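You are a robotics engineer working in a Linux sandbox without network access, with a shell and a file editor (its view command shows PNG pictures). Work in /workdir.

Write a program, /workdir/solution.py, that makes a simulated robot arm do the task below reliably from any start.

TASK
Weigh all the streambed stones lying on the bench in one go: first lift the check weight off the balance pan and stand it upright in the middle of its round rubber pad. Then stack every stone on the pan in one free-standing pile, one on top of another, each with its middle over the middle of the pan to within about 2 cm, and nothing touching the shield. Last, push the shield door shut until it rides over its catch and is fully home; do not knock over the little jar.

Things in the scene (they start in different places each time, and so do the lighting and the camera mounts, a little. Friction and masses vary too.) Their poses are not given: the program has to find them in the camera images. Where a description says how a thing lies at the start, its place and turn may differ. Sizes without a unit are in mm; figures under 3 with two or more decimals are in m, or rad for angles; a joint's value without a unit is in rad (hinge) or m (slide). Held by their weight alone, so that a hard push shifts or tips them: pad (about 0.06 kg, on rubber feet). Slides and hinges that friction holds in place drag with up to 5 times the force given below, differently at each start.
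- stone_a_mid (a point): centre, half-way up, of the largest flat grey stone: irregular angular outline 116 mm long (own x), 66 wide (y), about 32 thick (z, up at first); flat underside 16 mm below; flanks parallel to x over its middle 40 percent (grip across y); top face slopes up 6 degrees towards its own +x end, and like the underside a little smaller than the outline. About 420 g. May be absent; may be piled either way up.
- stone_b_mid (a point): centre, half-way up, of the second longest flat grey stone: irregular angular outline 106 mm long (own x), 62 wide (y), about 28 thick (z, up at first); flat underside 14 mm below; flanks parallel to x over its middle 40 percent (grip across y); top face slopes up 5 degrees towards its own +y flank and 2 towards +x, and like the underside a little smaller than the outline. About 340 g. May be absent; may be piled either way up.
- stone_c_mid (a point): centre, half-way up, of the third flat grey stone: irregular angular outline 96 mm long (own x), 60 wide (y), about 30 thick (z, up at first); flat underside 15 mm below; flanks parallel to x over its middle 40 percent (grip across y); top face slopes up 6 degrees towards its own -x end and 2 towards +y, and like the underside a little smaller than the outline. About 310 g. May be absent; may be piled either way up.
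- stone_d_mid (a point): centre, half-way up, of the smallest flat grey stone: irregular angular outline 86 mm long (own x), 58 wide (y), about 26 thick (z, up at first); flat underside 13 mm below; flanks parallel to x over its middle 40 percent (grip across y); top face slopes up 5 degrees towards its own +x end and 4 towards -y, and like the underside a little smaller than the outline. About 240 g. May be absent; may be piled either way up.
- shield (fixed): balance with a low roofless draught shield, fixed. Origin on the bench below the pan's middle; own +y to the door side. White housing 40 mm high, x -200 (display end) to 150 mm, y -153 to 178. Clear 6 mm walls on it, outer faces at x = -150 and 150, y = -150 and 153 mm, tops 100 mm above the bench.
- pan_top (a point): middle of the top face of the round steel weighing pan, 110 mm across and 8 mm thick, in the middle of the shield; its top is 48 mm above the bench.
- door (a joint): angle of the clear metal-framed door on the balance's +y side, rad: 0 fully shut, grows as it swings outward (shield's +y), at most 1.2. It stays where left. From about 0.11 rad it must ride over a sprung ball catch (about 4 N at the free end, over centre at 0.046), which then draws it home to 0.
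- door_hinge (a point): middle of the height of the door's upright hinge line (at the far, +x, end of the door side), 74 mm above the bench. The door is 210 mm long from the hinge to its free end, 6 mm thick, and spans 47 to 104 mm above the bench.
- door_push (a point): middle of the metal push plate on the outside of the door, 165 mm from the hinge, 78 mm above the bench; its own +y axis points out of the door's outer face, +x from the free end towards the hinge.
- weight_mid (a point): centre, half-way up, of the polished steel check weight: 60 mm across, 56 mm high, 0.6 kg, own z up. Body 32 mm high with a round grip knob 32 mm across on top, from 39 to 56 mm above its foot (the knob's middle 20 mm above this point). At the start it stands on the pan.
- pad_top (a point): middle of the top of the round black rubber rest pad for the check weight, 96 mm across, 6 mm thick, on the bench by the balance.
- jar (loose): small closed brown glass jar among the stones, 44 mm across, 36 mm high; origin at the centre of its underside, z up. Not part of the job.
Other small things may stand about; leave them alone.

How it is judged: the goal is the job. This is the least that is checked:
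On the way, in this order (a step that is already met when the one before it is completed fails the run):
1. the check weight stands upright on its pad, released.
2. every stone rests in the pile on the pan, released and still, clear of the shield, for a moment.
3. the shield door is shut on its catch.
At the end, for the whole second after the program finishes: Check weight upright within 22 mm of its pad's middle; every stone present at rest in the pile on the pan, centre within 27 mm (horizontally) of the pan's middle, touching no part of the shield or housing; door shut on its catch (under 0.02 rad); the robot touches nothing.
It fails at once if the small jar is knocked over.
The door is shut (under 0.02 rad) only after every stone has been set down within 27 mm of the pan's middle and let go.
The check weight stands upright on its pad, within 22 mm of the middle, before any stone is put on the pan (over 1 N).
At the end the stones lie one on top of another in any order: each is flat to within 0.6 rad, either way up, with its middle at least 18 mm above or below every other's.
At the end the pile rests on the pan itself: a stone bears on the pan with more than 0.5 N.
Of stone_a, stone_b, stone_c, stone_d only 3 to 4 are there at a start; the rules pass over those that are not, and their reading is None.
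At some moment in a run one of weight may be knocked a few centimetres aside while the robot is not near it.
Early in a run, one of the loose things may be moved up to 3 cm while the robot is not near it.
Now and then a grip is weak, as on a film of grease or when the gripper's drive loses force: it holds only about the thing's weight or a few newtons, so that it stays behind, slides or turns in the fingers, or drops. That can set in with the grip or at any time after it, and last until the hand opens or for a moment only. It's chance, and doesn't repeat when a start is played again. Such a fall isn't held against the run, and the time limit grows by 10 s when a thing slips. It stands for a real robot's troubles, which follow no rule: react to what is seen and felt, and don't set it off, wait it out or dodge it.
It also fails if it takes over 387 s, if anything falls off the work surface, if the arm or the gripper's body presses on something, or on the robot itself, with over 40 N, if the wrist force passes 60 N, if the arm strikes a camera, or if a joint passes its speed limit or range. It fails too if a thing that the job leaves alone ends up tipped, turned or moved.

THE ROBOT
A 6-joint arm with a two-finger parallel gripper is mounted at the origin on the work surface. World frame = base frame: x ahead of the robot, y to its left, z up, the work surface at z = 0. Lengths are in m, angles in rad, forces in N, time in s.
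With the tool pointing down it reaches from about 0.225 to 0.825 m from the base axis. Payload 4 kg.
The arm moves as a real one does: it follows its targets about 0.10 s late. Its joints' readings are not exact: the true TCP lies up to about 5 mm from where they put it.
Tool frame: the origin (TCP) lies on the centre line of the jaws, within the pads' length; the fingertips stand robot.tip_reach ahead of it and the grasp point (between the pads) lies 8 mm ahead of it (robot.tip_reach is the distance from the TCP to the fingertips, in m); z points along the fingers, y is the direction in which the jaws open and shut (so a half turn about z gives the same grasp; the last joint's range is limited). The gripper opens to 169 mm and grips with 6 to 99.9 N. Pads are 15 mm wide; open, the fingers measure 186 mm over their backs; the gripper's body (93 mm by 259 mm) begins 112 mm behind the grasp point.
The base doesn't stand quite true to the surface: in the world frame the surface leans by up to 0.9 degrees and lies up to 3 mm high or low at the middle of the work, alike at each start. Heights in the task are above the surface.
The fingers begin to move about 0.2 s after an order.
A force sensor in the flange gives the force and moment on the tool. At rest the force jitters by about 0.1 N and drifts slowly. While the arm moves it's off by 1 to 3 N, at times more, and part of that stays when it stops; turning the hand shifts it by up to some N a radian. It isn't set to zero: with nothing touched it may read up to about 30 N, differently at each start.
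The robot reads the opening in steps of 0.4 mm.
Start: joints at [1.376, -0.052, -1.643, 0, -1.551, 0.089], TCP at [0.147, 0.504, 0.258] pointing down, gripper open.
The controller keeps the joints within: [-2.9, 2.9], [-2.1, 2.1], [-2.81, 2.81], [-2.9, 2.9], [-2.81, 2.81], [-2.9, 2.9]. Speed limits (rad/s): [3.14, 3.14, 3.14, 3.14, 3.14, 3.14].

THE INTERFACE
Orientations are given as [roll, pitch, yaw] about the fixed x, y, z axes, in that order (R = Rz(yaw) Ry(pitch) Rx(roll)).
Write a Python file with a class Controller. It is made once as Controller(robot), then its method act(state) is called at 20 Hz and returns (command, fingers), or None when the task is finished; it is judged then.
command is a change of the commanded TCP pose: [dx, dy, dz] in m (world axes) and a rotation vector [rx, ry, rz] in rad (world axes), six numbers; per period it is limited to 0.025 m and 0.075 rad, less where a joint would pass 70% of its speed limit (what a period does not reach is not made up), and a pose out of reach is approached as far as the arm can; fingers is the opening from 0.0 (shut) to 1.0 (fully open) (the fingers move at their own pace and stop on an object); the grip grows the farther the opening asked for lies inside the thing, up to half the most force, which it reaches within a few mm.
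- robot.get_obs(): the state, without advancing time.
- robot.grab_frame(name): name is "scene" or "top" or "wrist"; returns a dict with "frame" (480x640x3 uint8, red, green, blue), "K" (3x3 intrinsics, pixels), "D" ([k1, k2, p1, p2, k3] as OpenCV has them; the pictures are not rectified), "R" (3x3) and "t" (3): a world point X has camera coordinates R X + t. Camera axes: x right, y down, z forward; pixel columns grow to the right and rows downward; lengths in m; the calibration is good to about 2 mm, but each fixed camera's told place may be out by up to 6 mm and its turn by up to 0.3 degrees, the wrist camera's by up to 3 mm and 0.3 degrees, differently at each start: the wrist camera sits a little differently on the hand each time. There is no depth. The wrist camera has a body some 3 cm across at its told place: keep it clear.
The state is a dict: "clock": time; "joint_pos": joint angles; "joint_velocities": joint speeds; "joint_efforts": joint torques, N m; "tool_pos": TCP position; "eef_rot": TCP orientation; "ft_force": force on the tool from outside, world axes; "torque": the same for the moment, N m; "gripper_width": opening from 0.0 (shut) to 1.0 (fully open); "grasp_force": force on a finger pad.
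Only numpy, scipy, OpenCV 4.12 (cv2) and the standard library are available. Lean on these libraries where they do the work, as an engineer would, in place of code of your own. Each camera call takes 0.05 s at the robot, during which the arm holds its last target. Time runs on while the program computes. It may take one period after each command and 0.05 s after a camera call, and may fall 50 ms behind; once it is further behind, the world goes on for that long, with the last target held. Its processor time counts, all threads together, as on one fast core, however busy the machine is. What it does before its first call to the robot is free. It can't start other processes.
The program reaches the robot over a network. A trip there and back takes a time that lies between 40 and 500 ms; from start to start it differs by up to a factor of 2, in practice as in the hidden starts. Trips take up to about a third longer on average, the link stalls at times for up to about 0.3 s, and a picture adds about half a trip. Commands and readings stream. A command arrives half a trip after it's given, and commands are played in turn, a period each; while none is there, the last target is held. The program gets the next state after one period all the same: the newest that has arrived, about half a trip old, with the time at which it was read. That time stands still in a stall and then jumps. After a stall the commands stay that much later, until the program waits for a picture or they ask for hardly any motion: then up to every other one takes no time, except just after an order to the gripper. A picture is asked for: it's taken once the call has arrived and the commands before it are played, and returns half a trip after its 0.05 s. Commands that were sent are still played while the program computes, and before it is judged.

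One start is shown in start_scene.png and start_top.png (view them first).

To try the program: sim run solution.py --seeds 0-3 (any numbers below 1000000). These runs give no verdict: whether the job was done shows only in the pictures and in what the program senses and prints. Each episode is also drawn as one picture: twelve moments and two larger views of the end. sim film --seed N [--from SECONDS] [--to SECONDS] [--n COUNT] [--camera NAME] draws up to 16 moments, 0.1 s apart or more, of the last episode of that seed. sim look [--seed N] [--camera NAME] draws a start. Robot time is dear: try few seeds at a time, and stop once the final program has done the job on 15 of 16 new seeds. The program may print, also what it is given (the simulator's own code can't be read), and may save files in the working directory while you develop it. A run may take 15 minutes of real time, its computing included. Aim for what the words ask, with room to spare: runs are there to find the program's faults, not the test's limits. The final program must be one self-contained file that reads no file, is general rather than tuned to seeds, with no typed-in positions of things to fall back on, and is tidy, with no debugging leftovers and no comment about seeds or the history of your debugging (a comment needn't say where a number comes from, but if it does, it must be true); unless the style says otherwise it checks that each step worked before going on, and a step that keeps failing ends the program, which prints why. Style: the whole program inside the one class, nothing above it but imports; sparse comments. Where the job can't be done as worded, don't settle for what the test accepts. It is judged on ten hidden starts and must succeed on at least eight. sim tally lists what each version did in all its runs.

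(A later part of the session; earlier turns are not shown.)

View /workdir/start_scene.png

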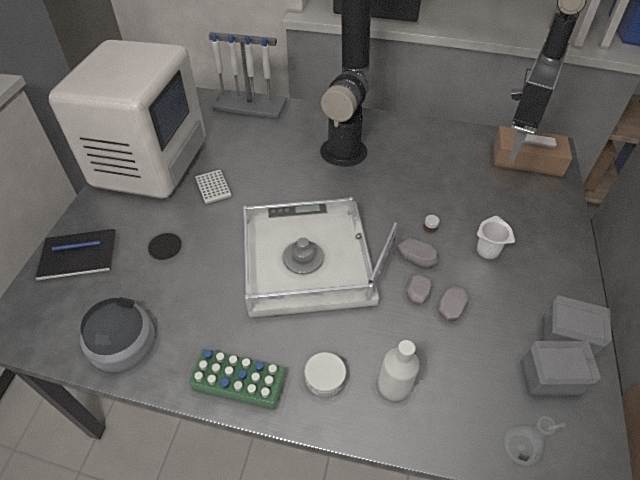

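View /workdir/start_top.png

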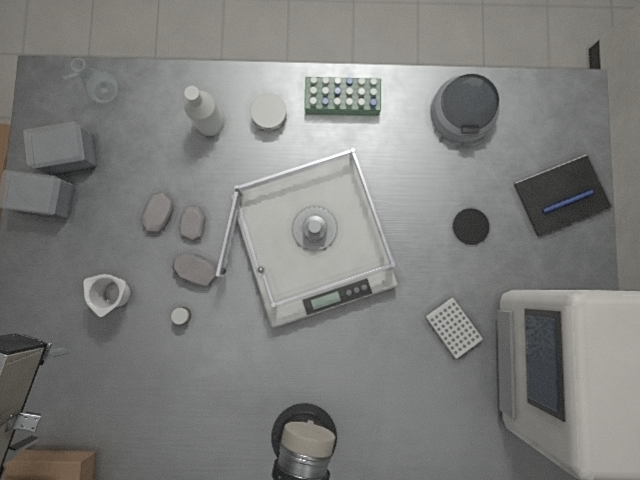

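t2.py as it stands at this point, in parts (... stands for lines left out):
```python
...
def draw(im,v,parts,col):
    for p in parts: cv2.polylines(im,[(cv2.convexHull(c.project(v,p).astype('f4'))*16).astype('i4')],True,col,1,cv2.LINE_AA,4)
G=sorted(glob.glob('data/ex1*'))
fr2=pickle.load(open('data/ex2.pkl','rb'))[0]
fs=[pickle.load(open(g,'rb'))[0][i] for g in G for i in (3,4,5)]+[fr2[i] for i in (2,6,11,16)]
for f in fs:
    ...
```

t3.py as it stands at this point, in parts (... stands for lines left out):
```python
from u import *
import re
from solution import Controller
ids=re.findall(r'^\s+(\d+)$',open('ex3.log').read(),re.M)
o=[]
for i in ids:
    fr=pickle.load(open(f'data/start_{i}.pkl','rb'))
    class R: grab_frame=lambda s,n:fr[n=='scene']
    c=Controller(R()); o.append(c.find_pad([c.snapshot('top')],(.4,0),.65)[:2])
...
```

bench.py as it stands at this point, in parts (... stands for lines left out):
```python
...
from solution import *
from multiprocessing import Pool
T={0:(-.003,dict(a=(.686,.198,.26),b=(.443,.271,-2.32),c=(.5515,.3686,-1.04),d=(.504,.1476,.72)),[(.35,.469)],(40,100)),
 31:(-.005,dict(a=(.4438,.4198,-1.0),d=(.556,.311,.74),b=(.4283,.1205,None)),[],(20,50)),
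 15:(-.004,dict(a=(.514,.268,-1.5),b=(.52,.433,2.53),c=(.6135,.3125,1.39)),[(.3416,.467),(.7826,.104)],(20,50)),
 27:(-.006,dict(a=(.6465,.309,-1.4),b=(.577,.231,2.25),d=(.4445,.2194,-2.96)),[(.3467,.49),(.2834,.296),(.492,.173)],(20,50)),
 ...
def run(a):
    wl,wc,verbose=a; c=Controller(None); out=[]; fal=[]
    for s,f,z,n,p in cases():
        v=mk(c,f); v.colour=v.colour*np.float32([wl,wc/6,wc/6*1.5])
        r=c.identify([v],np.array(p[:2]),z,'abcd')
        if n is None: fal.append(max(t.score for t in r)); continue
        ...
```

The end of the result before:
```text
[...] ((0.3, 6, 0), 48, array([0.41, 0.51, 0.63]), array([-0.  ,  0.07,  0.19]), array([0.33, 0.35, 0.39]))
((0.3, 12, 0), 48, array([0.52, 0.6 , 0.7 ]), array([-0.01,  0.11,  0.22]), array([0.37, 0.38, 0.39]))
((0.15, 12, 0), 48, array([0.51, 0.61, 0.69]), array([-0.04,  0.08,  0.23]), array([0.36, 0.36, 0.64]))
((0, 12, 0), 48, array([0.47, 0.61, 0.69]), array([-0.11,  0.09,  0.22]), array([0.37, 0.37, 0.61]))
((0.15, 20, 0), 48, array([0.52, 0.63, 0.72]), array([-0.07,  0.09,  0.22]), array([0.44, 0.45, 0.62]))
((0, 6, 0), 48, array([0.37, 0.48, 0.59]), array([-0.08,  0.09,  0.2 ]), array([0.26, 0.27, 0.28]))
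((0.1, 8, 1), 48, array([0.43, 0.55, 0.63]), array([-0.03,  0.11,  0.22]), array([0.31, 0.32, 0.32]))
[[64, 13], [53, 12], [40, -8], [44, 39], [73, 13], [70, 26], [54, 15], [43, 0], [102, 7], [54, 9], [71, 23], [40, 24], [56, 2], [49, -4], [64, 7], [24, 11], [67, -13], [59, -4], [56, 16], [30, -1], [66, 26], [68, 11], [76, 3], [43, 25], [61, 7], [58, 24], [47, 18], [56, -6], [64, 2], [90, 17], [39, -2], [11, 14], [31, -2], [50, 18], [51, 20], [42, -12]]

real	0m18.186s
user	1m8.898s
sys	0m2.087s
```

```bash
cd /workdir; cat > learn3.py <<'E'
from bench import *
T[31][1]['b']=(.4283,.1205,-.14)
c=Controller(None)
def one(name):
    obs=[]
    for s,f,z,n,p in cases():
        if n==name:
            v=mk(c,f); v.colour=v.colour*np.float32([.2,2,3]); obs.append((v,np.array([p[0],p[1],p[2],z])))
    for f in pickle.load(open('data/ex2.pkl','rb'))[0][2:21]:
        p=T[0][1][name]; q=proj(f,[p[0],p[1],0]); e=-f['R'].T@f['t']
        if np.hypot(e[0]-p[0],e[1]-p[1])<.14 and 70<q[1]<270:
            f=dict(f,pos=f['st']['tool_pos'],yaw=f['st']['eef_rot'][2],tilt=np.zeros(3),w=.169,shift=dict(wrist=np.zeros(3)))
            v=mk(c,f); v.colour=v.colour*np.float32([.2,2,3]); obs.append((v,np.array([*p,-.004])))
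    o,th,sl=c.STONES[name]; o=np.array(o,float); sl=np.tan(np.radians(sl))
    def shape(x):
        r=x[:20].reshape(10,2); t=r*x[20]; return np.vstack([np.c_[r,np.full(10,x[21])],np.c_[t,th/2+t@sl],np.c_[r*x[22],np.full(10,-th/2)]])/1000
    x0=np.r_[o.ravel(),.9,2,.88]; x=x0.copy()
    for it in range(7):
        S=shape(x); M=[]; qs=[]
        for v,p in obs:
            p[:3],q=c.fit([v],lambda y:c.placed([S],*y,p[3]+th/2000),p[:3],[.01,.01,.1],(6,3,2)); qs.append(q)
            M.append(c.edges(v,c.placed([S],*p[:3],p[3]+th/2000)[0],3))
        def res(x):
            S=shape(x); return np.concatenate([((m[0]@c.project(v,c.placed([S],*p[:3],p[3]+th/2000)[0])*m[1]).sum(1)-m[2])*m[3] for (v,p),m in zip(obs,M)]+[(x-x0)*np.r_[np.full(20,.8),[300,3,300]]])
        x=least_squares(res,x,loss='soft_l1',f_scale=.7,max_nfev=8).x
        if it in(0,6): print(name,len(obs),np.percentile(qs,[0,10,50]).round(2))
    r=x[:20].reshape(10,2); print(name,(np.round(r*2)/2).tolist(),x[20:].round(2),np.ptp(r,axis=0),(r.max(0)+r.min(0))/2)
Pool(4).map(one,'abcd')
E
OMP_NUM_THREADS=1 python3 learn3.py
```

```text
c 14 [0.5  0.59 0.69]
c 14 [0.46 0.65 0.73]
c [[48.0, -3.5], [37.5, 19.5], [18.5, 30.5], [-19.0, 29.5], [-41.0, 20.0], [-48.5, -8.0], [-36.0, -24.5], [-19.5, -30.0], [19.5, -30.0], [38.5, -24.5]] [0.89 3.44 0.88] [96.85867076 60.40578099] [-0.26528811  0.20787849]
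a 16 [0.5  0.55 0.67]
a 16 [0.6  0.62 0.69]
a [[58.5, -5.5], [52.5, 17.5], [24.0, 33.5], [-24.0, 33.0], [-47.0, 25.0], [-58.0, -13.0], [-39.5, -28.0], [-22.5, -33.0], [24.0, -32.5], [42.5, -26.5]] [0.9  5.05 0.89] [116.27291279  66.28415345] [0.22167319 0.29308414]
d 18 [0.43 0.56 0.69]
d 18 [0.61 0.63 0.71]
d [[43.5, -5.0], [39.5, 18.5], [16.0, 29.5], [-18.0, 29.0], [-36.0, 21.0], [-43.5, -11.5], [-30.0, -29.0], [-17.0, -29.5], [18.0, -28.5], [31.0, -20.5]] [0.9  2.99 0.88] [86.51818293 58.98935206] [-0.0069842   0.16210035]
b 23 [0.32 0.5  0.64]
b 23 [0.58 0.65 0.74]
b [[53.5, -6.5], [43.5, 21.0], [21.0, 31.0], [-21.5, 31.5], [-40.5, 22.5], [-53.5, -8.5], [-38.5, -28.0], [-21.0, -31.0], [22.5, -31.5], [38.5, -26.0]] [0.93 0.84 0.88] [107.13898688  63.11584177] [0.15713791 0.07974105]
```

```bash
cd /workdir; python3 - <<'E'
s=open('solution.py').read()
def R(a,b):
    global s
    assert s.count(a)==1,(s.count(a),a); s=s.replace(a,b)
def F(name,new):
    global s
    i=s.index(f'    def {name}('); import re
    m=re.search(r'\n\n    (def |@|# ---)',s[i:]); s=s[:i]+new.strip('\n')+s[i+m.start():]
R("np.full(10, 0.002)], np.c_[0.9","np.full(10, 0.003)], np.c_[0.9")
R("self.balance = self.pad = self.weight = self.door = self.jar = self.bottle = None",
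  "self.balance = self.door = self.jar = self.bottle = None\n        self.pad = self.pad_start = self.weight = self.weight_from_top = None")
R("        self.pad = self.find_pad([top], (0.4, 0.0), 0.65)\n","        self.pad = self.pad_start = self.find_pad(top, (0.4, 0.0), 0.65)\n")
F('carry_weight','''
    def carry_weight(self):
        """Take it by the body where there is room, else by the knob, and stand it on the pad."""
        lean = max(self.lean(self.weight), self.lean(self.pad))
        tilt, ahead = np.array([0, lean, 0]), np.array([0.01 * lean, 0, 0])
        by_body = self.distance(self.weight, self.balance) < 0.05 and lean < 0.2
        width, rise = (0.060, 0.0) if by_body else (0.032, 0.037)
        floor = self.surface(self.weight)
        self.opening = width + 0.014
        yield from self.travel(self.weight + ahead, self.LOW, 0.0, tilt)
        if by_body:
            yield from self.reach_down(floor + 0.036, floor, 0.007)
        else:
            yield from self.await_fingers()
            yield from self.move([*self.pos[:2], floor + 0.065 + self.robot.tip_reach], speed=0.13)
            if (yield from self.feel(-self.UP, self.tip_height() - floor - rise, 0.002, 4.0)):
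                if self.tip_height() > floor + rise + 0.009:
                    raise self.Setback("a finger came down on the knob")
        yield from self.grip(width)
        self.weight = self.weight_from_top = self.pad
        rise += self.TIP_GAP
        near = self.distance(self.pos, self.pad) < 0.12 and not self.on_housing(self.pos)
        clear = self.level(self.pad) + (0.022 if near else self.DOOR_TOP + 0.025)
        yield from self.move([*self.pos[:2], clear + rise + self.robot.tip_reach], speed=0.1)
        yield from self.move([*(self.pad + ahead)[:2], self.pos[2]])
        floor = self.level(self.pad) + self.PAD + rise
        yield from self.move([*self.pos[:2], min(self.pos[2], floor + 0.035 + self.robot.tip_reach)], speed=0.12)
        yield from self.set_down(floor, 0.006)
        yield from self.release(0.011)

    def lean(self, point):
        """Outward lean that keeps the hand's body no nearer the base than where the pad first lay.

        Tall equipment stands behind the pad, and a knock can send weight and pad towards it.
        """
        if self.on_housing(point):
            return 0.0
        reach = np.sqrt(max(0.78 ** 2 - point[1] ** 2, 0)) - point[0]
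        return float(np.clip(min((self.pad_start[0] + 0.015 - point[0]) / 0.112, reach / 0.4), 0, 0.5))
''')
F('find_pad','''
    def find_pad(self, view, centre, half):
        z = self.level(centre) + self.PAD
        for score, x, y, _ in self.search([view], [self.ring(0.048, 0)], z, centre, half, [0], 5):
            inside, outside = (self.sample(view.colour, self.project(view, self.ring(r, z)[None] + [x, y, 0]))
                               for r in (0.042, 0.056))
            if score > 0.35 and np.median((outside - inside)[..., 0]) > 0.2:
                found, _ = self.fit([view], lambda c: [self.ring(0.048, z) + [*c, 0]], [x, y], [0.005] * 2, (4, 2))
                return np.array([*found, z])
        raise self.Setback("can't find the pad")
''')
R("yield from self.travel(spot, self.LOW + 0.02, 0.0)","yield from self.travel(spot, 0.18, 0.0, np.array([0, self.lean(spot), 0]))")
R("z, spot, 0.12, [0], 4, 0.001)","z, spot, 0.14, [0], 4, 0.001)")
R("""            if score > 0.42:
                self.weight = np.array([*found, self.surface(found)])
                if self.distance(spot, self.pad) < 0.06:
                    self.pad = self.find_pad([view], self.pad, 0.1)
""","""            if score > 0.39:
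                self.weight = np.array([*found, self.surface(found)])
                if self.distance(spot, self.pad) < 0.09:
                    self.pad = self.find_pad(view, self.pad, 0.15)
""")
F('weight_has_moved','''
    def weight_has_moved(self):
        top = self.snapshot("top")
        z = self.level(self.pad) + self.PAD + 0.03
        before = self.weight_from_top
        self.weight_from_top = self.search([top], [self.ring(0.03, 0)], z, self.pad, 0.12, [0], 1, 0.002)[0][1:3]
        return before is None or self.distance(before, self.weight_from_top) > 0.012
''')
F('find_jar','''
    def find_jar(self, views, centre, half):
        lid, z = [self.ring(0.0195, 0.036)], self.level(centre)
        best = 0.55
        for _, *spot, _ in self.search(views, lid, z + 0.036, centre, half, [0], 4, 0.002):
            fits = [self.fit([view], lambda c: self.placed(lid, *c, 0, z), spot, [0.004] * 2, (4, 2)) for view in views]
            fits = sorted(fits, key=lambda fit: -fit[1])[:2]
            score = np.mean([fit[1] for fit in fits])
            if score > best and not self.on_housing(spot):
                self.jar, best = np.array([*fits[0][0], 0]), score
''')
R("""        if self.jar is not None and self.distance(self.jar, best.pos) < 0.15:
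            self.find_jar([view], self.jar, 0.06)
""","""        if self.jar is None or self.distance(self.jar, best.pos) < 0.15:
            self.find_jar([view], best.pos, 0.14)
""")
R("""        if self.jar is None:
            self.find_jar(views + [top], centre, 0.35)
""","""        if not self.sites:
            self.find_jar(views + [top], centre, 0.35)
""")
R("            [top], [self.stone(name).shape]","            [self.by_tint(top)], [self.stone(name).shape]")
R("""        peaks = self.search(views, [self.stone("b").shape], floor + 0.02, spot, 0.11,""","""        if not self.on_housing(spot):
            views = [self.by_tint(view) for view in views]
        peaks = self.search(views, [self.stone("b").shape], floor + 0.02, spot, 0.11,""")
R("    def look(self):",'''    @staticmethod
    def by_tint(view):
        """The view with tint weighted over brightness: on the bench it parts stones from their shadows."""
        return SimpleNamespace(**{**vars(view), "colour": view.colour * np.float32([0.25, 2, 3])})

    def look(self):''')
R("""        return score > 0.33 and np.linalg.norm(x[:3]) < 0.007 and abs(x[3]) < 0.14""","""        return score > 0.3 and np.linalg.norm(x[:2]) < 0.007 and abs(x[3]) < 0.25""")
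R("""    def travel(self, point, height, yaw):
        \"\"\"Up, across and down to `height` over `point`, with the hand upright.\"\"\"""","""    def travel(self, point, height, yaw, tilt=(0.0, 0.0, 0.0)):
        \"\"\"Up, across and down to `height` over `point`.\"\"\"""")
R("cruise], yaw, np.zeros(3))","cruise], yaw, np.array(tilt))")
open('solution.py','w').write(s)
E
sed -i 's/v=mk(c,f); v.colour=v.colour\*np.float32(\[wl,wc\/6,wc\/6\*1.5\])/v=mk(c,f); c.balance=np.array([.5,-.5,0])/; s/b=(.4283,.1205,None)/b=(.4283,.1205,-.14)/' bench.py; OMP_NUM_THREADS=1 python3 bench.py "[(1,6,1)]"
cat > t5.py <<'E'
from u import *
import re
from solution import Controller
ids=re.findall(r'^\s+(\d+)$',open('ex3.log').read(),re.M)
for k,i in enumerate(ids):
    fr=pickle.load(open(f'data/start_{i}.pkl','rb'))
    class R: grab_frame=lambda s,n:fr[n=='scene']
    s=Controller(R()); top=s.snapshot('top')
    s.balance=np.array(s.search([top],s.balance_shape(),.04,(.5,0),.3,np.radians(np.arange(-45,45,3)),1,.004)[0][1:])
    centre, turns = s.from_balance([0, 0.4, 0]), np.radians(np.arange(0, 180, 12))
    peaks = sorted((p for n in 'abcd' for p in s.search([s.by_tint(top)],[s.stone(n).shape],.016,centre,.45,turns,12)),reverse=True); spots=[];sc=[]
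    for score,*spot,_ in peaks:
        if score>.3 and .25<np.hypot(*spot)<.8 and not s.on_housing(spot,.015) and s.to_balance(spot)[1]>-.05 and all(s.distance(spot,t)>.05 for t in spots): spots.append(spot); sc.append(score)
    print(k,np.round(sc[:7],2))
E
OMP_NUM_THREADS=1 python3 t5.py
```

```bash
cd /workdir; echo "Controller.CAP=300" > cap.py; time ./go.sh 0,1,27,31 cap.py; for s in 0 1 27 31; do echo == $s; python3 show.py $s | grep -v -e calibrate -e find_fix -e release; done
```

```text
15 22.0 a 0.63 0.58
15 23.6 a 0.49 0.59
27 22.6 a 0.6 0.54
27 42.1 a 0.58 0.46
28 38.8 b 0.56 0.46
((1, 6, 1), 50, array([0.49, 0.64, 0.72]), array([-0.1 ,  0.13,  0.23]), array([0.37, 0.38, 0.63]))
0 [0.86 0.85 0.82 0.82 0.5 ]
1 [0.84 0.84 0.8  0.49]
2 [0.8  0.8  0.78 0.77 0.5  0.36]
3 [0.88 0.88 0.87 0.83 0.54 0.49]
4 [0.88 0.87 0.84 0.83 0.49 0.47]
5 [0.89 0.88 0.83 0.48 0.44]
6 [0.84 0.83 0.81 0.81 0.49 0.41]
7 [0.83 0.82 0.75 0.36]
8 [0.9  0.86 0.78 0.56 0.5  0.49]
9 [0.85 0.84 0.79 0.54 0.46 0.46 0.41]
10 [0.9  0.89 0.87 0.83 0.55 0.49 0.44]
11 [0.84 0.84 0.76 0.48]
12 [0.85 0.85 0.83 0.57 0.38]
13 [0.86 0.82 0.8  0.78 0.46]
14 [0.89 0.88 0.86 0.83 0.52]
15 [0.7  0.67 0.56 0.47 0.41 0.36]
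16 [0.84 0.81 0.81 0.48 0.43 0.42]
17 [0.87 0.87 0.81]
18 [0.87 0.86 0.85 0.78 0.47]
19 [0.69 0.67 0.63 0.63 0.47 0.37 0.37]
20 [0.89 0.87 0.83 0.49 0.4 ]
21 [0.85 0.84 0.81 0.4  0.33]
22 [0.88 0.86 0.86 0.84 0.54]
23 [0.87 0.85 0.84 0.47]
24 [0.88 0.87 0.82 0.46]
25 [0.87 0.87 0.84 0.84 0.48]
26 [0.85 0.83 0.81 0.8  0.41]
27 [0.81 0.79 0.74 0.51 0.51 0.47 0.43]
28 [0.85 0.82 0.8  0.42 0.41]
29 [0.86 0.85 0.85 0.47]
30 [0.78 0.77 0.75 0.63 0.44 0.39 0.34]
31 [0.64 0.61 0.59 0.46 0.35 0.33 0.33]
32 [0.77 0.75 0.74 0.74 0.42]
33 [0.8  0.8  0.79 0.33 0.32 0.31]
34 [0.87 0.83 0.82 0.4  0.37]
35 [0.82 0.78 0.77 0.76 0.45 0.41]
```

```text
seed 0: ran (301.56 s, 9.9 s of it while the program computed)
  peaks (forces smoothed over 0.04 s; joint_speed as a share of its limit): {'wrist_N': 29.56, 'joint_speed': 0.4}
  printed:
    119 s, pile_stones: the hand ran into something
    KEY 92683441
     300.0 END pile [('a', [0.0025, 0.0002]), ('b', [-0.0003, -0.0002]), ('c', [-0.0008, 0.0002])] door 0.5794985676282547 w [ 0.0032 -0.0008  0.    ]
seed 1: ran (207.16 s, 4.19 s of it while the program computed)
  peaks (forces smoothed over 0.04 s; joint_speed as a share of its limit): {'wrist_N': 10.99, 'joint_speed': 0.4}
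  printed:
    Done.
    KEY 114356762
     204.8 END pile [('b', [-0.0014, 0.0007]), ('c', [-0.0013, 0.0004]), ('d', [-0.0013, 0.0005])] door -0.003356887381286252 w [ 0.0037  0.0001 -0.    ]
seed 27: ran (301.6 s, 9.88 s of it while the program computed)
  peaks (forces smoothed over 0.04 s; joint_speed as a share of its limit): {'wrist_N': 34.71, 'joint_speed': 0.43}
  printed:
    84 s, pile_stones: the hand ran into something
    KEY 110822372
     300.0 END pile [('b', [0.0009, -0.0]), ('d', [0.0008, -0.0012]), ('a', [-0.0001, 0.0003])] door 0.20089261600848546 w [-0.0001 -0.0039 -0.    ]
seed 31: ran (206.32 s, 3.98 s of it while the program computed)
  peaks (forces smoothed over 0.04 s; joint_speed as a share of its limit): {'wrist_N': 12.04, 'joint_speed': 0.49}
  printed:
    Done.
    KEY 114837337
     203.8 END pile [('a', [-0.003, 0.0015]), ('b', [-0.0003, 0.0007]), ('d', [-0.0012, -0.0])] door -0.006034348136001506 w [-0.0023 -0.0024 -0.006 ]
seed 0 drawn, picture: /workdir/pics/film_50_0.png
seed 1 drawn, picture: /workdir/pics/film_50_1.png
seed 27 drawn, picture: /workdir/pics/film_50_27.png
seed 31 drawn, picture: /workdir/pics/film_50_31.png
4 run
== 0
  13.7 find_bottle [0.8174 0.2956 0.    ] [0.51, 0.32, 0.3, 0.24, 0.23, 0.23]
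  18.0 find_weight (array([ 0.5152, -0.2407,  0.0426]), array([ 0.4872, -0.4934,  0.0006])) [0.61, 0.39, 0.32, 0.27, 0.27, 0.24]
  25.4 reach_down touch-floor 3.5 
  26.5 grip (0.06, 0.0592, 49.9) 
  36.3 set_down touch-floor 1.5 
  40.1 find_weight (array([ 0.4886, -0.494 ,  0.0006]), array([ 0.4902, -0.492 ,  0.0006])) [0.77, 0.39, 0.3, 0.25, 0.22, 0.18]
  47.5 find_door 0.5788296631178803 [0.53, 0.51, 0.31, 0.25, 0.25, 0.24]
  60.3   id 1 [0.6886 0.1981 0.0106] ['a+0.22:0.70', 'a-2.92:0.57', 'c+0.10:0.37']
  60.3   id 1 [0.5048 0.147  0.0076] ['d+0.73:0.61', 'c-2.37:0.53', 'c+0.76:0.50']
  60.3   id 2 [0.5528 0.367  0.0096] ['c-1.05:0.72', 'b+2.09:0.46', 'b-1.09:0.43']
  60.3   id 2 [0.4438 0.2711 0.0086] ['b-2.33:0.62', 'b+0.81:0.44', 'c-2.38:0.36']
  60.3   id 1 [0.3631 0.4582 0.0096] ['c+1.37:0.36', 'b-1.81:0.33', 'c-1.89:0.32']
  60.3   id 1 [ 0.8174 -0.3525  0.0106] ['a-2.73:0.37', 'd+0.41:0.35', 'c-2.59:0.33']
  60.3 find_jar [0.3222 0.3242 0.    ] [0.91, 0.83, 0.82, 0.77, 0.75, 0.65]
  60.3 survey_bench ['a', 'b', 'c', 'd'] 
  64.6 weight_has_moved True 
  70.8 find_weight (array([ 0.5075, -0.5618, -0.0054]), array([ 0.5054, -0.5425,  0.0006])) [0.71, 0.36, 0.27, 0.27, 0.27, 0.26]
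  80.3 grip (0.032, 0.0309, 49.3) 
  86.1 set_down touch-floor -1.9 
  89.3 find_weight (array([ 0.5083, -0.5431,  0.0006]), array([ 0.505 , -0.5423,  0.0006])) [0.73, 0.34, 0.33, 0.25, 0.24, 0.18]
  95.1 weight_has_moved False 
  95.8   id 1 [0.6884 0.1971 0.0107] ['a+0.21:0.60', 'a-2.93:0.56', 'c+0.19:0.42']
 104.0 reach_down touch-floor 2.2 
 105.1 grip (np.float64(0.066), 0.0657, 50.1) 
 106.6 pick ('a', 0.012, False) 
 107.0 still_in_place [ 0.0025  0.0014 -0.0049 -0.0089 -0.0038] 0.74
 110.2 still_in_place [ 0.0019  0.0013 -0.0042 -0.0354 -0.0021] 0.73
 117.0 set_down touch-floor -1.6 
 123.5   id 2 [ 0.5118 -0.2389  0.0623] ['a+0.23:0.66', 'a-2.95:0.47', 'a-2.95:0.47']
 123.5   id 2 [ 0.5542 -0.4306  0.047 ] ['a+2.76:0.31', 'a+2.67:0.29', 'a-0.16:0.27']
 123.5   id 2 [ 0.494  -0.0937  0.0556] ['a+2.86:0.22', 'a+2.84:0.21', 'a-0.37:0.21']
 123.5   id 2 [ 0.6102 -0.284   0.0697] ['a+1.19:0.23', 'a-1.99:0.22', 'a+1.28:0.16']
 123.5   id 2 [ 0.5113 -0.2388  0.0618] ['a+0.24:0.62', 'a-2.94:0.50', 'a+0.21:0.47']
 123.5   id 2 [ 0.5513 -0.4206  0.0555] ['a+2.72:0.30', 'a-0.43:0.28', 'a-0.26:0.25']
 123.5   id 2 [ 0.4977 -0.0957  0.0572] ['a-0.28:0.27', 'a+2.93:0.26', 'a-0.27:0.24']
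 123.5   id 2 [ 0.6104 -0.282   0.0709] ['a+1.19:0.23', 'a-1.95:0.21', 'a-1.91:0.14']
 129.2 find_door 0.5794008660722877 [0.53, 0.51, 0.31, 0.26, 0.25, 0.24]
 141.0   id 1 [0.505  0.1472 0.0097] ['d+0.73:0.73', 'c-2.36:0.48', 'd-2.41:0.48']
 141.0   id 2 [0.5526 0.3671 0.0119] ['c-1.04:0.66', 'b+2.10:0.49', 'c+2.08:0.44']
 141.0   id 2 [0.444  0.271  0.0108] ['b-2.34:0.65', 'b+0.79:0.45', 'c+0.75:0.35']
 141.0   id 1 [ 0.6985 -0.2429  0.0094] ['d-1.89:0.30', 'b-1.89:0.30', 'c-1.87:0.26']
 141.0   id 1 [0.3229 0.482  0.012 ] ['c-2.43:0.36', 'b+0.69:0.34', 'd-2.54:0.28']
 141.0 survey_bench ['a', 'b', 'c', 'd'] 
 141.0 take_stock ([], {'a': array([ 0.5118, -0.2389,  0.0623]), 'd': array([0.505 , 0.1472, 0.0097]), 'c': array([0.5526, 0.3671, 0.0119]), 'b': array([0.444 , 0.271 , 0.0108])}) 
 146.2 weight_has_moved False 
 158.1 grip (np.float64(0.066), 0.0657, 49.9) 
 159.2 pick ('a', 0.012, False) 
 172.8 set_down touch-floor -0.6 
 174.8 lay_aside  
 181.4   id 2 [ 0.5065 -0.2585  0.0382] ['a-0.15:0.32', 'a+2.74:0.31', 'a+2.84:0.29']
 181.4   id 2 [ 0.5476 -0.4111  0.0676] ['a+2.85:0.30', 'a-0.28:0.28', 'a-0.36:0.26']
 181.4   id 2 [ 0.4921 -0.0931  0.0549] ['a+2.84:0.26', 'a-0.32:0.24', 'a-0.29:0.22']
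 181.4   id 2 [ 0.6411 -0.1873  0.0689] ['a+1.24:0.25', 'a+1.28:0.23', 'a-1.94:0.22']
 181.4   id 2 [ 0.5039 -0.2535  0.044 ] ['a-0.60:0.35', 'a+2.38:0.32', 'a-0.39:0.28']
 181.4   id 2 [ 0.5532 -0.4126  0.0658] ['a-0.36:0.29', 'a-0.43:0.28', 'a+2.74:0.28']
 181.4   id 2 [ 0.4935 -0.0928  0.0544] ['a-0.30:0.27', 'a+2.86:0.24', 'a-0.26:0.24']
 181.4   id 2 [ 0.6449 -0.1896  0.0788] ['a+1.31:0.22', 'a-1.91:0.21', 'a+1.21:0.15']
 187.1 find_door 0.5794985676282547 [0.54, 0.51, 0.32, 0.26, 0.25, 0.25]
 201.9   id 1 [0.5048 0.1474 0.0097] ['d+0.74:0.71', 'd-2.39:0.53', 'c-2.37:0.48']
 201.9   id 2 [0.5525 0.3671 0.0119] ['c-1.05:0.68', 'b+2.11:0.49', 'a-1.26:0.44']
 201.9   id 1 [0.688  0.1987 0.0129] ['a+0.22:0.79', 'a-2.92:0.61', 'a-2.90:0.43']
 201.9   id 2 [0.444  0.2709 0.0108] ['b-2.34:0.66', 'b+0.79:0.43', 'a+0.78:0.42']
 201.9   id 1 [0.3483 0.4949 0.0101] ['d-2.91:0.36', 'a-2.82:0.36', 'c+0.20:0.35']
 201.9   id 1 [ 0.693  -0.2611  0.0094] ['d-1.88:0.34', 'd+1.33:0.31', 'a-1.84:0.30']
 201.9 survey_bench ['a', 'b', 'c', 'd'] 
 201.9 take_stock ([], {'a': array([0.688 , 0.1987, 0.0129]), 'd': array([0.5048, 0.1474, 0.0097]), 'c': array([0.5525, 0.3671, 0.0119]), 'b': array([0.444 , 0.2709, 0.0108])}) 
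 206.2 weight_has_moved False 
 206.8   id 1 [0.6883 0.1976 0.0129] ['a+0.21:0.68', 'a-2.94:0.57', 'c+0.21:0.46']
 215.2 reach_down touch-floor -0.0 
 216.3 grip (np.float64(0.066), 0.0657, 50.0) 
 217.8 pick ('a', 0.012, False) 
 218.2 still_in_place [ 0.0021  0.0015 -0.0049 -0.0134 -0.0031] 0.73
 221.6 still_in_place [ 0.0013  0.0017 -0.004  -0.0337 -0.0004] 0.69
 228.3 set_down touch-floor -1.6 
 233.2 confirm_top [ 0.0025  0.0002  0.0074 -0.      0.      0.0136] 0.65
 236.2 weight_has_moved False 
 236.7   id 1 [0.4441 0.2711 0.0109] ['b-2.34:0.68', 'b+0.80:0.42', 'c-2.38:0.40']
 236.7   id 1 [0.505  0.1476 0.0097] ['d+0.71:0.76', 'd-2.39:0.44']
 236.7   id 1 [0.5529 0.3673 0.012 ] ['c-1.05:0.70', 'c+2.10:0.42']
 236.7 find_jar [0.3402 0.3244 0.    ] [0.78, 0.34, 0.33, 0.28]
 246.1 reach_down touch-floor -1.6 
 247.2 grip (np.float64(0.062), 0.0617, 49.9) 
 248.7 pick ('b', 0.012, False) 
 249.0 still_in_place [ 0.0021  0.0007  0.     -0.0278 -0.0006] 0.68
 252.4 still_in_place [-0.0026  0.0004  0.004   0.0035 -0.0274] 0.63
 257.6 set_down touch-floor 4.0 
 262.7 confirm_top [-0.0003 -0.0002 -0.004  -0.     -0.     -0.0101] 0.64
 267.2 weight_has_moved False 
 267.6   id 1 [0.5517 0.3689 0.011 ] ['c-1.05:0.53', 'c+2.08:0.48', 'd-1.03:0.38']
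 276.0 reach_down touch-floor -1.1 
 277.1 grip (np.float64(0.06), 0.0596, 49.9) 
 278.7 pick ('c', 0.012, False) 
 279.1 still_in_place [ 0.0015  0.0007 -0.0037 -0.0913  0.0131] 0.72
 285.2 still_in_place [ 0.0002  0.0004 -0.0032 -0.046   0.0082] 0.53
 291.6 set_down touch-floor -3.0 
 296.7 confirm_top [-0.0008  0.0002  0.0073  0.     -0.     -0.0084] 0.64
 300.0 END pile [('a', [0.0025, 0.0002]), ('b', [-0.0003, -0.0002]), ('c', [-0.0008, 0.0002])] door 0.5794985676282547 w [ 0.0032 -0.0008  0.    ]
== 1
  13.3 find_bottle [0.8782 0.3528 0.    ] [0.5, 0.31, 0.3, 0.28, 0.28, 0.28]
  17.4 find_weight (array([ 0.4867, -0.2429,  0.043 ]), array([ 0.4576, -0.4758,  0.001 ])) [0.54, 0.31, 0.28, 0.26, 0.22, 0.18]
  23.8 reach_down touch-floor 3.0 
  24.8 grip (0.06, 0.0588, 49.9) 
  32.5 set_down touch-floor 5.8 
  36.2 find_weight (array([ 0.4594, -0.4758,  0.001 ]), array([ 0.4593, -0.4764,  0.001 ])) [0.78, 0.28, 0.22, 0.2, 0.18, 0.17]
  43.4 find_door 0.6230720573984387 [0.45, 0.45, 0.32, 0.27, 0.26, 0.25]
  47.9   id 2 [0.5186 0.3659 0.008 ] ['d+2.88:0.63', 'd-0.25:0.50', 'c-0.17:0.39']
  47.9   id 2 [0.3271 0.3469 0.01  ] ['c+1.53:0.65', 'd+1.50:0.46', 'c-1.67:0.44']
  47.9   id 2 [0.4661 0.2414 0.009 ] ['b-1.39:0.66', 'b+1.77:0.45', 'a+1.86:0.35']
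  47.9   id 2 [0.327  0.3469 0.01  ] ['c+1.53:0.67', 'c-1.67:0.44', 'd+1.48:0.43']
  47.9 find_jar [0.4113 0.3286 0.    ] [0.82, 0.81, 0.55, 0.53, 0.29, 0.26]
  47.9 survey_bench ['b', 'c', 'd'] 
  50.7 weight_has_moved True 
  56.7 find_weight (array([ 0.4092, -0.5411, -0.005 ]), array([ 0.4198, -0.5351,  0.001 ])) [0.67, 0.32, 0.24, 0.23, 0.19, 0.15]
  65.2 grip (0.032, 0.0309, 53.5) 
  70.3 set_down touch-floor -2.1 
  73.9 find_weight (array([ 0.4237, -0.5354,  0.001 ]), array([ 0.42  , -0.5355,  0.001 ])) [0.73, 0.25, 0.22, 0.22, 0.21, 0.19]
  79.7 weight_has_moved False 
  80.1   id 1 [0.466  0.241  0.0091] ['b-1.40:0.70', 'b+1.75:0.45', 'c-1.42:0.40']
  80.1   id 1 [0.5181 0.3661 0.0081] ['d+2.90:0.59', 'd-0.22:0.45']
  80.1 find_jar [0.4123 0.3313 0.    ] [0.82, 0.3, 0.28, 0.23]
  88.2 reach_down touch-floor 0.5 
  89.3 grip (np.float64(0.062), 0.0617, 49.9) 
  90.8 pick ('b', 0.012, False) 
  91.1 still_in_place [ 0.0012 -0.0002 -0.0021 -0.0271  0.0061] 0.62
  94.2 still_in_place [ 0.002  -0.0002 -0.0028 -0.0462 -0.0049] 0.65
  99.7 set_down touch-floor 0.8 
 104.5 confirm_top [-0.0014  0.0007 -0.0012 -0.     -0.     -0.0297] 0.58
 107.8 weight_has_moved False 
 108.2   id 1 [0.3261 0.3477 0.0106] ['c+1.51:0.70', 'c-1.65:0.39', 'd+1.48:0.35']
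 108.2 find_jar [0.4115 0.3319 0.    ] [0.76, 0.31, 0.29, 0.22]
 116.0 reach_down touch-floor -1.5 
 117.0 grip (np.float64(0.06), 0.0596, 49.9) 
 118.5 pick ('c', 0.0119, False) 
 118.8 still_in_place [ 0.0018  0.     -0.0023 -0.0082 -0.0031] 0.61
 122.6 still_in_place [ 0.0003  0.0014 -0.0005  0.0002  0.0506] 0.46
 127.9 set_down touch-floor 0.2 
 132.7 confirm_top [-0.0013  0.0004 -0.0047  0.     -0.      0.0243] 0.4
 136.1 weight_has_moved False 
 136.7   id 1 [0.5194 0.364  0.0082] ['d+2.88:0.62', 'd-0.22:0.32', 'a+0.19:0.27']
 136.7 find_jar [0.4135 0.3301 0.    ] [0.85, 0.28, 0.27, 0.25]
 144.2 reach_down touch-floor -0.4 
 145.3 grip (np.float64(0.058), 0.0574, 49.8) 
 146.8 pick ('d', 0.012, False) 
 147.1 still_in_place [ 0.0015  0.0007 -0.0011 -0.0107 -0.0264] 0.72
 150.8 still_in_place [ 0.002   0.001  -0.0018 -0.0039 -0.002 ] 0.64
 156.1 set_down touch-floor -1.1 
 161.1 confirm_top [-0.0013  0.0005  0.0027 -0.     -0.     -0.0129] 0.56
 162.5 survey_bench [] 
 204.8 find_door -0.003356887381286252 [0.6, 0.38, 0.37, 0.34, 0.34, 0.33]
 204.8 push_door (0.0,) 
 204.8 weight_has_moved False 
 204.8 END pile [('b', [-0.0014, 0.0007]), ('c', [-0.0013, 0.0004]), ('d', [-0.0013, 0.0005])] door -0.003356887381286252 w [ 0.0037  0.0001 -0.    ]
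== 27
  13.4 find_bottle [0.8232 0.3196 0.    ] [0.65, 0.26, 0.24, 0.23, 0.22, 0.21]
  17.3 find_weight (array([ 0.558 , -0.0506,  0.0421]), array([ 0.4703, -0.5292,  0.0001])) [0.52, 0.35, 0.2, 0.19, 0.19, 0.17]
  25.1 reach_down touch-floor 3.7 
  26.1 grip (0.06, 0.0592, 50.8) 
  37.5 set_down touch-floor 1.6 
  41.5 find_weight (array([ 0.4709, -0.5293,  0.0001]), array([ 0.4709, -0.5254,  0.0001])) [0.79, 0.3, 0.24, 0.23, 0.22, 0.15]
  50.8 find_door 0.6727715567052239 [0.48, 0.41, 0.34, 0.33, 0.31, 0.31]
  55.8   id 1 [0.4447 0.2197 0.0071] ['d-2.94:0.70', 'd+0.21:0.55', 'c+0.24:0.47']
  55.8   id 1 [0.6473 0.3106 0.0101] ['a-1.38:0.71', 'a+1.77:0.53', 'b+1.58:0.42']
  55.8   id 1 [0.5769 0.231  0.0081] ['b+2.26:0.83', 'c+2.23:0.49', 'b-0.88:0.49']
  55.8   id 1 [0.3462 0.4732 0.0071] ['d-1.18:0.31', 'b-1.21:0.31', 'd+1.84:0.30']
  55.8 find_jar [0.3035 0.2955 0.    ] [0.88, 0.76, 0.69, 0.59, 0.5, 0.48]
  55.8 survey_bench ['a', 'b', 'd'] 
  59.2 weight_has_moved False 
  59.7   id 1 [0.6462 0.3101 0.0101] ['a-1.36:0.83', 'a+1.79:0.62', 'c+1.84:0.35']
  59.7   id 1 [0.5766 0.2312 0.0081] ['b+2.25:0.54', 'b-0.91:0.31']
  69.1 reach_down touch-floor 1.9 
  70.2 grip (np.float64(0.066), 0.0657, 50.4) 
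  71.7 pick ('a', 0.009, False) 
  72.2 still_in_place [ 0.0005 -0.001   0.0001 -0.0012  0.0188] 0.72
  75.1 still_in_place [ 0.0006 -0.0001 -0.0007 -0.0036  0.0267] 0.71
  82.6 set_down touch-floor -1.1 
  89.4   id 2 [ 0.5631 -0.0428  0.0611] ['a+1.71:0.60', 'a-1.41:0.56', 'a-1.43:0.49']
  89.4   id 2 [0.6702 0.0735 0.0648] ['a+1.74:0.30', 'a-1.24:0.29', 'a-1.52:0.28']
  89.4   id 2 [0.6829 0.0053 0.0565] ['a+1.68:0.26', 'a-1.48:0.25', 'a-1.43:0.24']
  89.4   id 2 [0.4668 0.1446 0.048 ] ['a-3.11:0.22', 'a-3.05:0.22', 'a+0.12:0.21']
  89.4   id 2 [ 0.5629 -0.042   0.0612] ['a+1.75:0.60', 'a-1.45:0.55', 'a-1.48:0.49']
  89.4   id 2 [0.6633 0.075  0.0763] ['a-1.50:0.30', 'a+1.64:0.25', 'a-1.23:0.25']
  89.4   id 2 [0.6736 0.0077 0.0806] ['a-1.52:0.26', 'a+1.78:0.25', 'a+1.72:0.25']
  89.4   id 2 [0.471  0.1414 0.0677] ['a-3.03:0.23', 'a+0.13:0.22', 'a-3.12:0.22']
  94.8 find_door 0.6715481239513881 [0.46, 0.41, 0.34, 0.31, 0.3, 0.3]
 104.8   id 1 [0.4446 0.2195 0.0088] ['d-2.95:0.80', 'd+0.18:0.51', 'c+0.14:0.41']
 104.8   id 1 [0.5767 0.2313 0.0099] ['b+2.27:0.81', 'c+2.23:0.52', 'b-0.87:0.45']
 104.8   id 1 [0.3423 0.4712 0.0091] ['d+1.85:0.34', 'c+1.87:0.32', 'b-1.23:0.31']
 104.8   id 1 [0.7909 0.1188 0.0108] ['c+1.56:0.29', 'd-1.57:0.28', 'd+1.59:0.21']
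 104.8   id 1 [ 0.8601 -0.0438  0.0097] ['b+1.61:0.49', 'b-1.54:0.44', 'c-1.67:0.42']
 104.8 survey_bench ['a', 'b', 'd'] 
 104.8 take_stock ([], {'a': array([ 0.5631, -0.0428,  0.0611]), 'b': array([0.5767, 0.2313, 0.0099]), 'd': array([0.4446, 0.2195, 0.0088])}) 
 110.1 weight_has_moved False 
 123.8 grip (np.float64(0.066), 0.0657, 49.6) 
 124.9 pick ('a', 0.012, False) 
 141.2 set_down touch-floor -1.8 
 143.3 lay_aside  
 149.7   id 2 [ 0.544  -0.0396  0.0367] ['a-1.79:0.33', 'a-1.89:0.32', 'a+1.28:0.29']
 149.7   id 2 [0.6601 0.0737 0.0759] ['a-1.36:0.28', 'a-1.61:0.26', 'a+1.68:0.24']
 149.7   id 2 [0.6886 0.003  0.0611] ['a+1.65:0.29', 'a-1.40:0.28', 'a-1.51:0.25']
 149.7   id 2 [ 0.7575 -0.0065  0.068 ] ['a+1.75:0.33', 'a+1.80:0.32', 'a-1.35:0.29']
 149.7   id 2 [ 0.544 -0.042  0.036] ['a-1.72:0.32', 'a-1.76:0.29', 'a+1.40:0.28']
 149.7   id 2 [0.6747 0.0049 0.0784] ['a-1.48:0.26', 'a+1.81:0.24', 'a+1.66:0.23']
 149.7   id 2 [0.6586 0.0745 0.0783] ['a-1.49:0.31', 'a-1.31:0.31', 'a+1.69:0.25']
 149.7   id 2 [0.477  0.1431 0.0689] ['a+0.20:0.39', 'a-2.86:0.32', 'a+0.37:0.28']
 155.1 find_door 0.6710944478503987 [0.46, 0.41, 0.34, 0.33, 0.31, 0.3]
 164.8   id 1 [0.6478 0.314  0.0119] ['a+1.82:0.73', 'a-1.36:0.55', 'b+1.80:0.53']
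 164.8   id 1 [0.4452 0.2199 0.0088] ['d-2.95:0.72', 'd+0.17:0.59', 'c-2.96:0.41']
 164.8   id 1 [0.5767 0.2311 0.0099] ['b+2.26:0.84', 'c+2.24:0.53', 'c-0.92:0.49']
 164.8   id 1 [0.3494 0.4648 0.0101] ['b-1.20:0.34', 'c-1.39:0.33', 'b+1.90:0.32']
 164.8   id 1 [0.8084 0.0949 0.0088] ['d-0.21:0.29', 'c+2.87:0.27', 'd+2.95:0.24']
 164.8 survey_bench ['a', 'b', 'd'] 
 164.8 take_stock ([], {'b': array([0.5767, 0.2311, 0.0099]), 'a': array([0.6478, 0.314 , 0.0119]), 'd': array([0.4452, 0.2199, 0.0088])}) 
 169.7 weight_has_moved False 
 170.2   id 1 [0.5768 0.2297 0.0099] ['b+2.26:0.79', 'b-0.87:0.45', 'c+2.23:0.45']
 170.2   id 1 [0.6481 0.3113 0.012 ] ['a+1.81:0.74', 'a-1.35:0.63', 'a+1.81:0.46']
 170.2   id 1 [0.4474 0.2173 0.0088] ['d-2.91:0.65', 'd+0.12:0.40']
 182.6 find_door 0.20089261600848546 [0.48, 0.35, 0.33, 0.32, 0.32, 0.32]
 182.6 push_door (0.19,) 
 187.3 weight_has_moved False 
 187.8   id 1 [0.5766 0.2298 0.0099] ['b+2.27:0.77', 'b-0.87:0.42', 'c+2.25:0.40']
 187.8   id 1 [0.6481 0.3112 0.012 ] ['a+1.81:0.75', 'a-1.35:0.54', 'a+1.81:0.46']
 187.8   id 1 [0.4471 0.2173 0.0088] ['d-2.89:0.72', 'd+0.22:0.36']
 197.3 reach_down touch-floor 0.1 
 198.4 grip (np.float64(0.062), 0.0617, 49.8) 
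 199.9 pick ('b', 0.012, False) 
 200.3 still_in_place [ 0.0009 -0.0004 -0.0006 -0.0241  0.0219] 0.67
 202.8 still_in_place [ 0.0012 -0.0006 -0.0011 -0.0625  0.0191] 0.75
 209.8 set_down touch-floor -0.5 
 215.0 confirm_top [ 0.0009 -0.      0.0025  0.     -0.     -0.0119] 0.63
 217.3 weight_has_moved False 
 217.8   id 1 [0.4447 0.2191 0.0089] ['d-2.95:0.80', 'd+0.18:0.50', 'c-2.99:0.41']
 227.1 reach_down touch-floor -0.4 
 228.3 grip (np.float64(0.058), 0.0574, 49.9) 
 229.8 pick ('d', 0.012, False) 
 230.2 still_in_place [ 0.0014 -0.0003 -0.0001 -0.0023 -0.0229] 0.72
 234.1 still_in_place [ 0.0008 -0.0001  0.0019  0.0023 -0.0426] 0.6
 240.7 set_down touch-floor 0.9 
 246.0 confirm_top [ 0.0008 -0.0012 -0.0024  0.     -0.      0.0495] 0.49
 251.6 weight_has_moved False 
 252.1   id 1 [0.6469 0.3136 0.012 ] ['a+1.82:0.78', 'a-1.33:0.56', 'a+1.80:0.50']
 261.5 reach_down touch-floor -0.1 
 262.7 grip (np.float64(0.066), 0.0657, 50.1) 
 264.2 pick ('a', 0.0064, False) 
 264.6 still_in_place [ 0.0007 -0.0007 -0.0037 -0.0116  0.014 ] 0.72
 270.7 still_in_place [ 0.0011 -0.0001 -0.0044 -0.0235  0.0055] 0.61
 277.6 set_down touch-floor -1.5 
 282.9 confirm_top [-0.0001  0.0003  0.0035  0.     -0.     -0.0044] 0.62
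 290.3   id 1 [0.3414 0.4655 0.0106] ['c-1.44:0.31', 'c+1.90:0.27']
 290.3 survey_bench [] 
 300.0 END pile [('b', [0.0009, -0.0]), ('d', [0.0008, -0.0012]), ('a', [-0.0001, 0.0003])] door 0.20089261600848546 w [-0.0001 -0.0039 -0.    ]
== 31
  13.5 find_bottle [0.7987 0.334  0.    ] [0.54, 0.26, 0.26, 0.26, 0.25, 0.22]
  17.5 find_weight (array([ 0.5532, -0.1179,  0.0427]), array([ 0.4862, -0.3936,  0.0007])) [0.56, 0.4, 0.27, 0.27, 0.23, 0.2]
  24.7 reach_down touch-floor 3.2 
  25.8 grip (0.06, 0.0588, 49.9) 
  35.8 set_down touch-floor 1.2 
  39.7 find_weight (array([ 0.4869, -0.3937,  0.0007]), array([ 0.4859, -0.392 ,  0.0007])) [0.67, 0.42, 0.36, 0.35, 0.32, 0.27]
  47.4 find_door 0.6248441734551815 [0.47, 0.36, 0.32, 0.32, 0.29, 0.29]
  55.4   id 1 [0.5565 0.3118 0.0077] ['d+0.77:0.75', 'd-2.33:0.46', 'c+0.75:0.40']
  55.4   id 1 [0.4313 0.1226 0.0087] ['b-0.15:0.69', 'b+2.96:0.41', 'd-0.17:0.40']
  55.4   id 1 [0.4464 0.4198 0.0107] ['a-1.06:0.69', 'a+2.08:0.50', 'c+1.89:0.43']
  55.4   id 1 [ 0.8584 -0.0318  0.0087] ['b+1.55:0.44', 'a-1.63:0.44', 'a+1.51:0.44']
  55.4 find_jar [0.3173 0.3012 0.    ] [0.79, 0.78, 0.7, 0.4, 0.36, 0.35]
  55.4 survey_bench ['a', 'b', 'd'] 
  60.1 weight_has_moved True 
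  66.7 find_weight (array([ 0.4206, -0.4177, -0.0053]), array([ 0.4229, -0.4153,  0.0007])) [0.6, 0.39, 0.35, 0.34, 0.31, 0.27]
  72.8 weight_has_moved False 
  73.5   id 1 [0.4446 0.4193 0.0107] ['a-1.05:0.65', 'a+2.08:0.53', 'c-1.13:0.38']
  73.5   id 1 [0.4557 0.4067 0.0077] ['d+1.65:0.35', 'd-1.32:0.30']
  82.6 reach_down touch-floor -0.7 
  83.7 grip (np.float64(0.066), 0.0657, 50.0) 
  85.2 pick ('a', 0.012, False) 
  85.6 still_in_place [ 0.0005 -0.0014 -0.002  -0.009   0.015 ] 0.63
  89.2 still_in_place [ 0.0002 -0.0014 -0.0018 -0.0079  0.0273] 0.67
  95.3 set_down touch-floor 1.5 
 100.3 confirm_top [-0.003   0.0015  0.0051 -0.     -0.      0.054 ] 0.4
 103.8 weight_has_moved False 
 104.3   id 1 [0.4303 0.1227 0.0081] ['b-0.15:0.66', 'b+2.97:0.46', 'c+2.94:0.42']
 112.6 reach_down touch-floor 1.9 
 113.7 grip (np.float64(0.062), 0.0617, 49.9) 
 115.2 pick ('b', 0.012, False) 
 115.8 still_in_place [ 0.0021 -0.0007 -0.0014 -0.0851  0.002 ] 0.71
 118.2 still_in_place [ 0.0003 -0.001  -0.0018  0.026  -0.0226] 0.66
 124.3 set_down touch-floor 0.4 
 129.3 confirm_top [-0.0003  0.0007  0.0012  0.     -0.      0.0199] 0.68
 132.1 weight_has_moved False 
 132.6   id 1 [0.5566 0.3118 0.0076] ['d+0.75:0.75', 'd-2.37:0.51', 'c+0.70:0.38']
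 141.0 reach_down touch-floor 0.9 
 142.1 grip (np.float64(0.058), 0.0574, 49.9) 
 143.7 pick ('d', 0.012, False) 
 144.0 still_in_place [ 0.0013 -0.0007 -0.0001 -0.1217  0.0086] 0.82
 147.3 still_in_place [ 0.0026 -0.0011 -0.0022 -0.1118  0.0026] 0.79
 153.4 set_down touch-floor -0.8 
 158.5 confirm_top [-0.0012 -0.      0.0035  0.      0.      0.0149] 0.62
 163.3   id 1 [ 0.8569 -0.0989  0.0132] ['c-1.68:0.47', 'c+1.55:0.42']
 163.3 survey_bench [] 
 203.8 find_door -0.006034348136001506 [0.54, 0.4, 0.4, 0.39, 0.39, 0.37]
 203.8 push_door (0.0,) 
 203.8 weight_has_moved False 
 203.8 END pile [('a', [-0.003, 0.0015]), ('b', [-0.0003, 0.0007]), ('d', [-0.0012, -0.0])] door -0.006034348136001506 w [-0.0023 -0.0024 -0.006 ]

real	4m55.452s
user	0m0.038s
sys	0m0.028s
```

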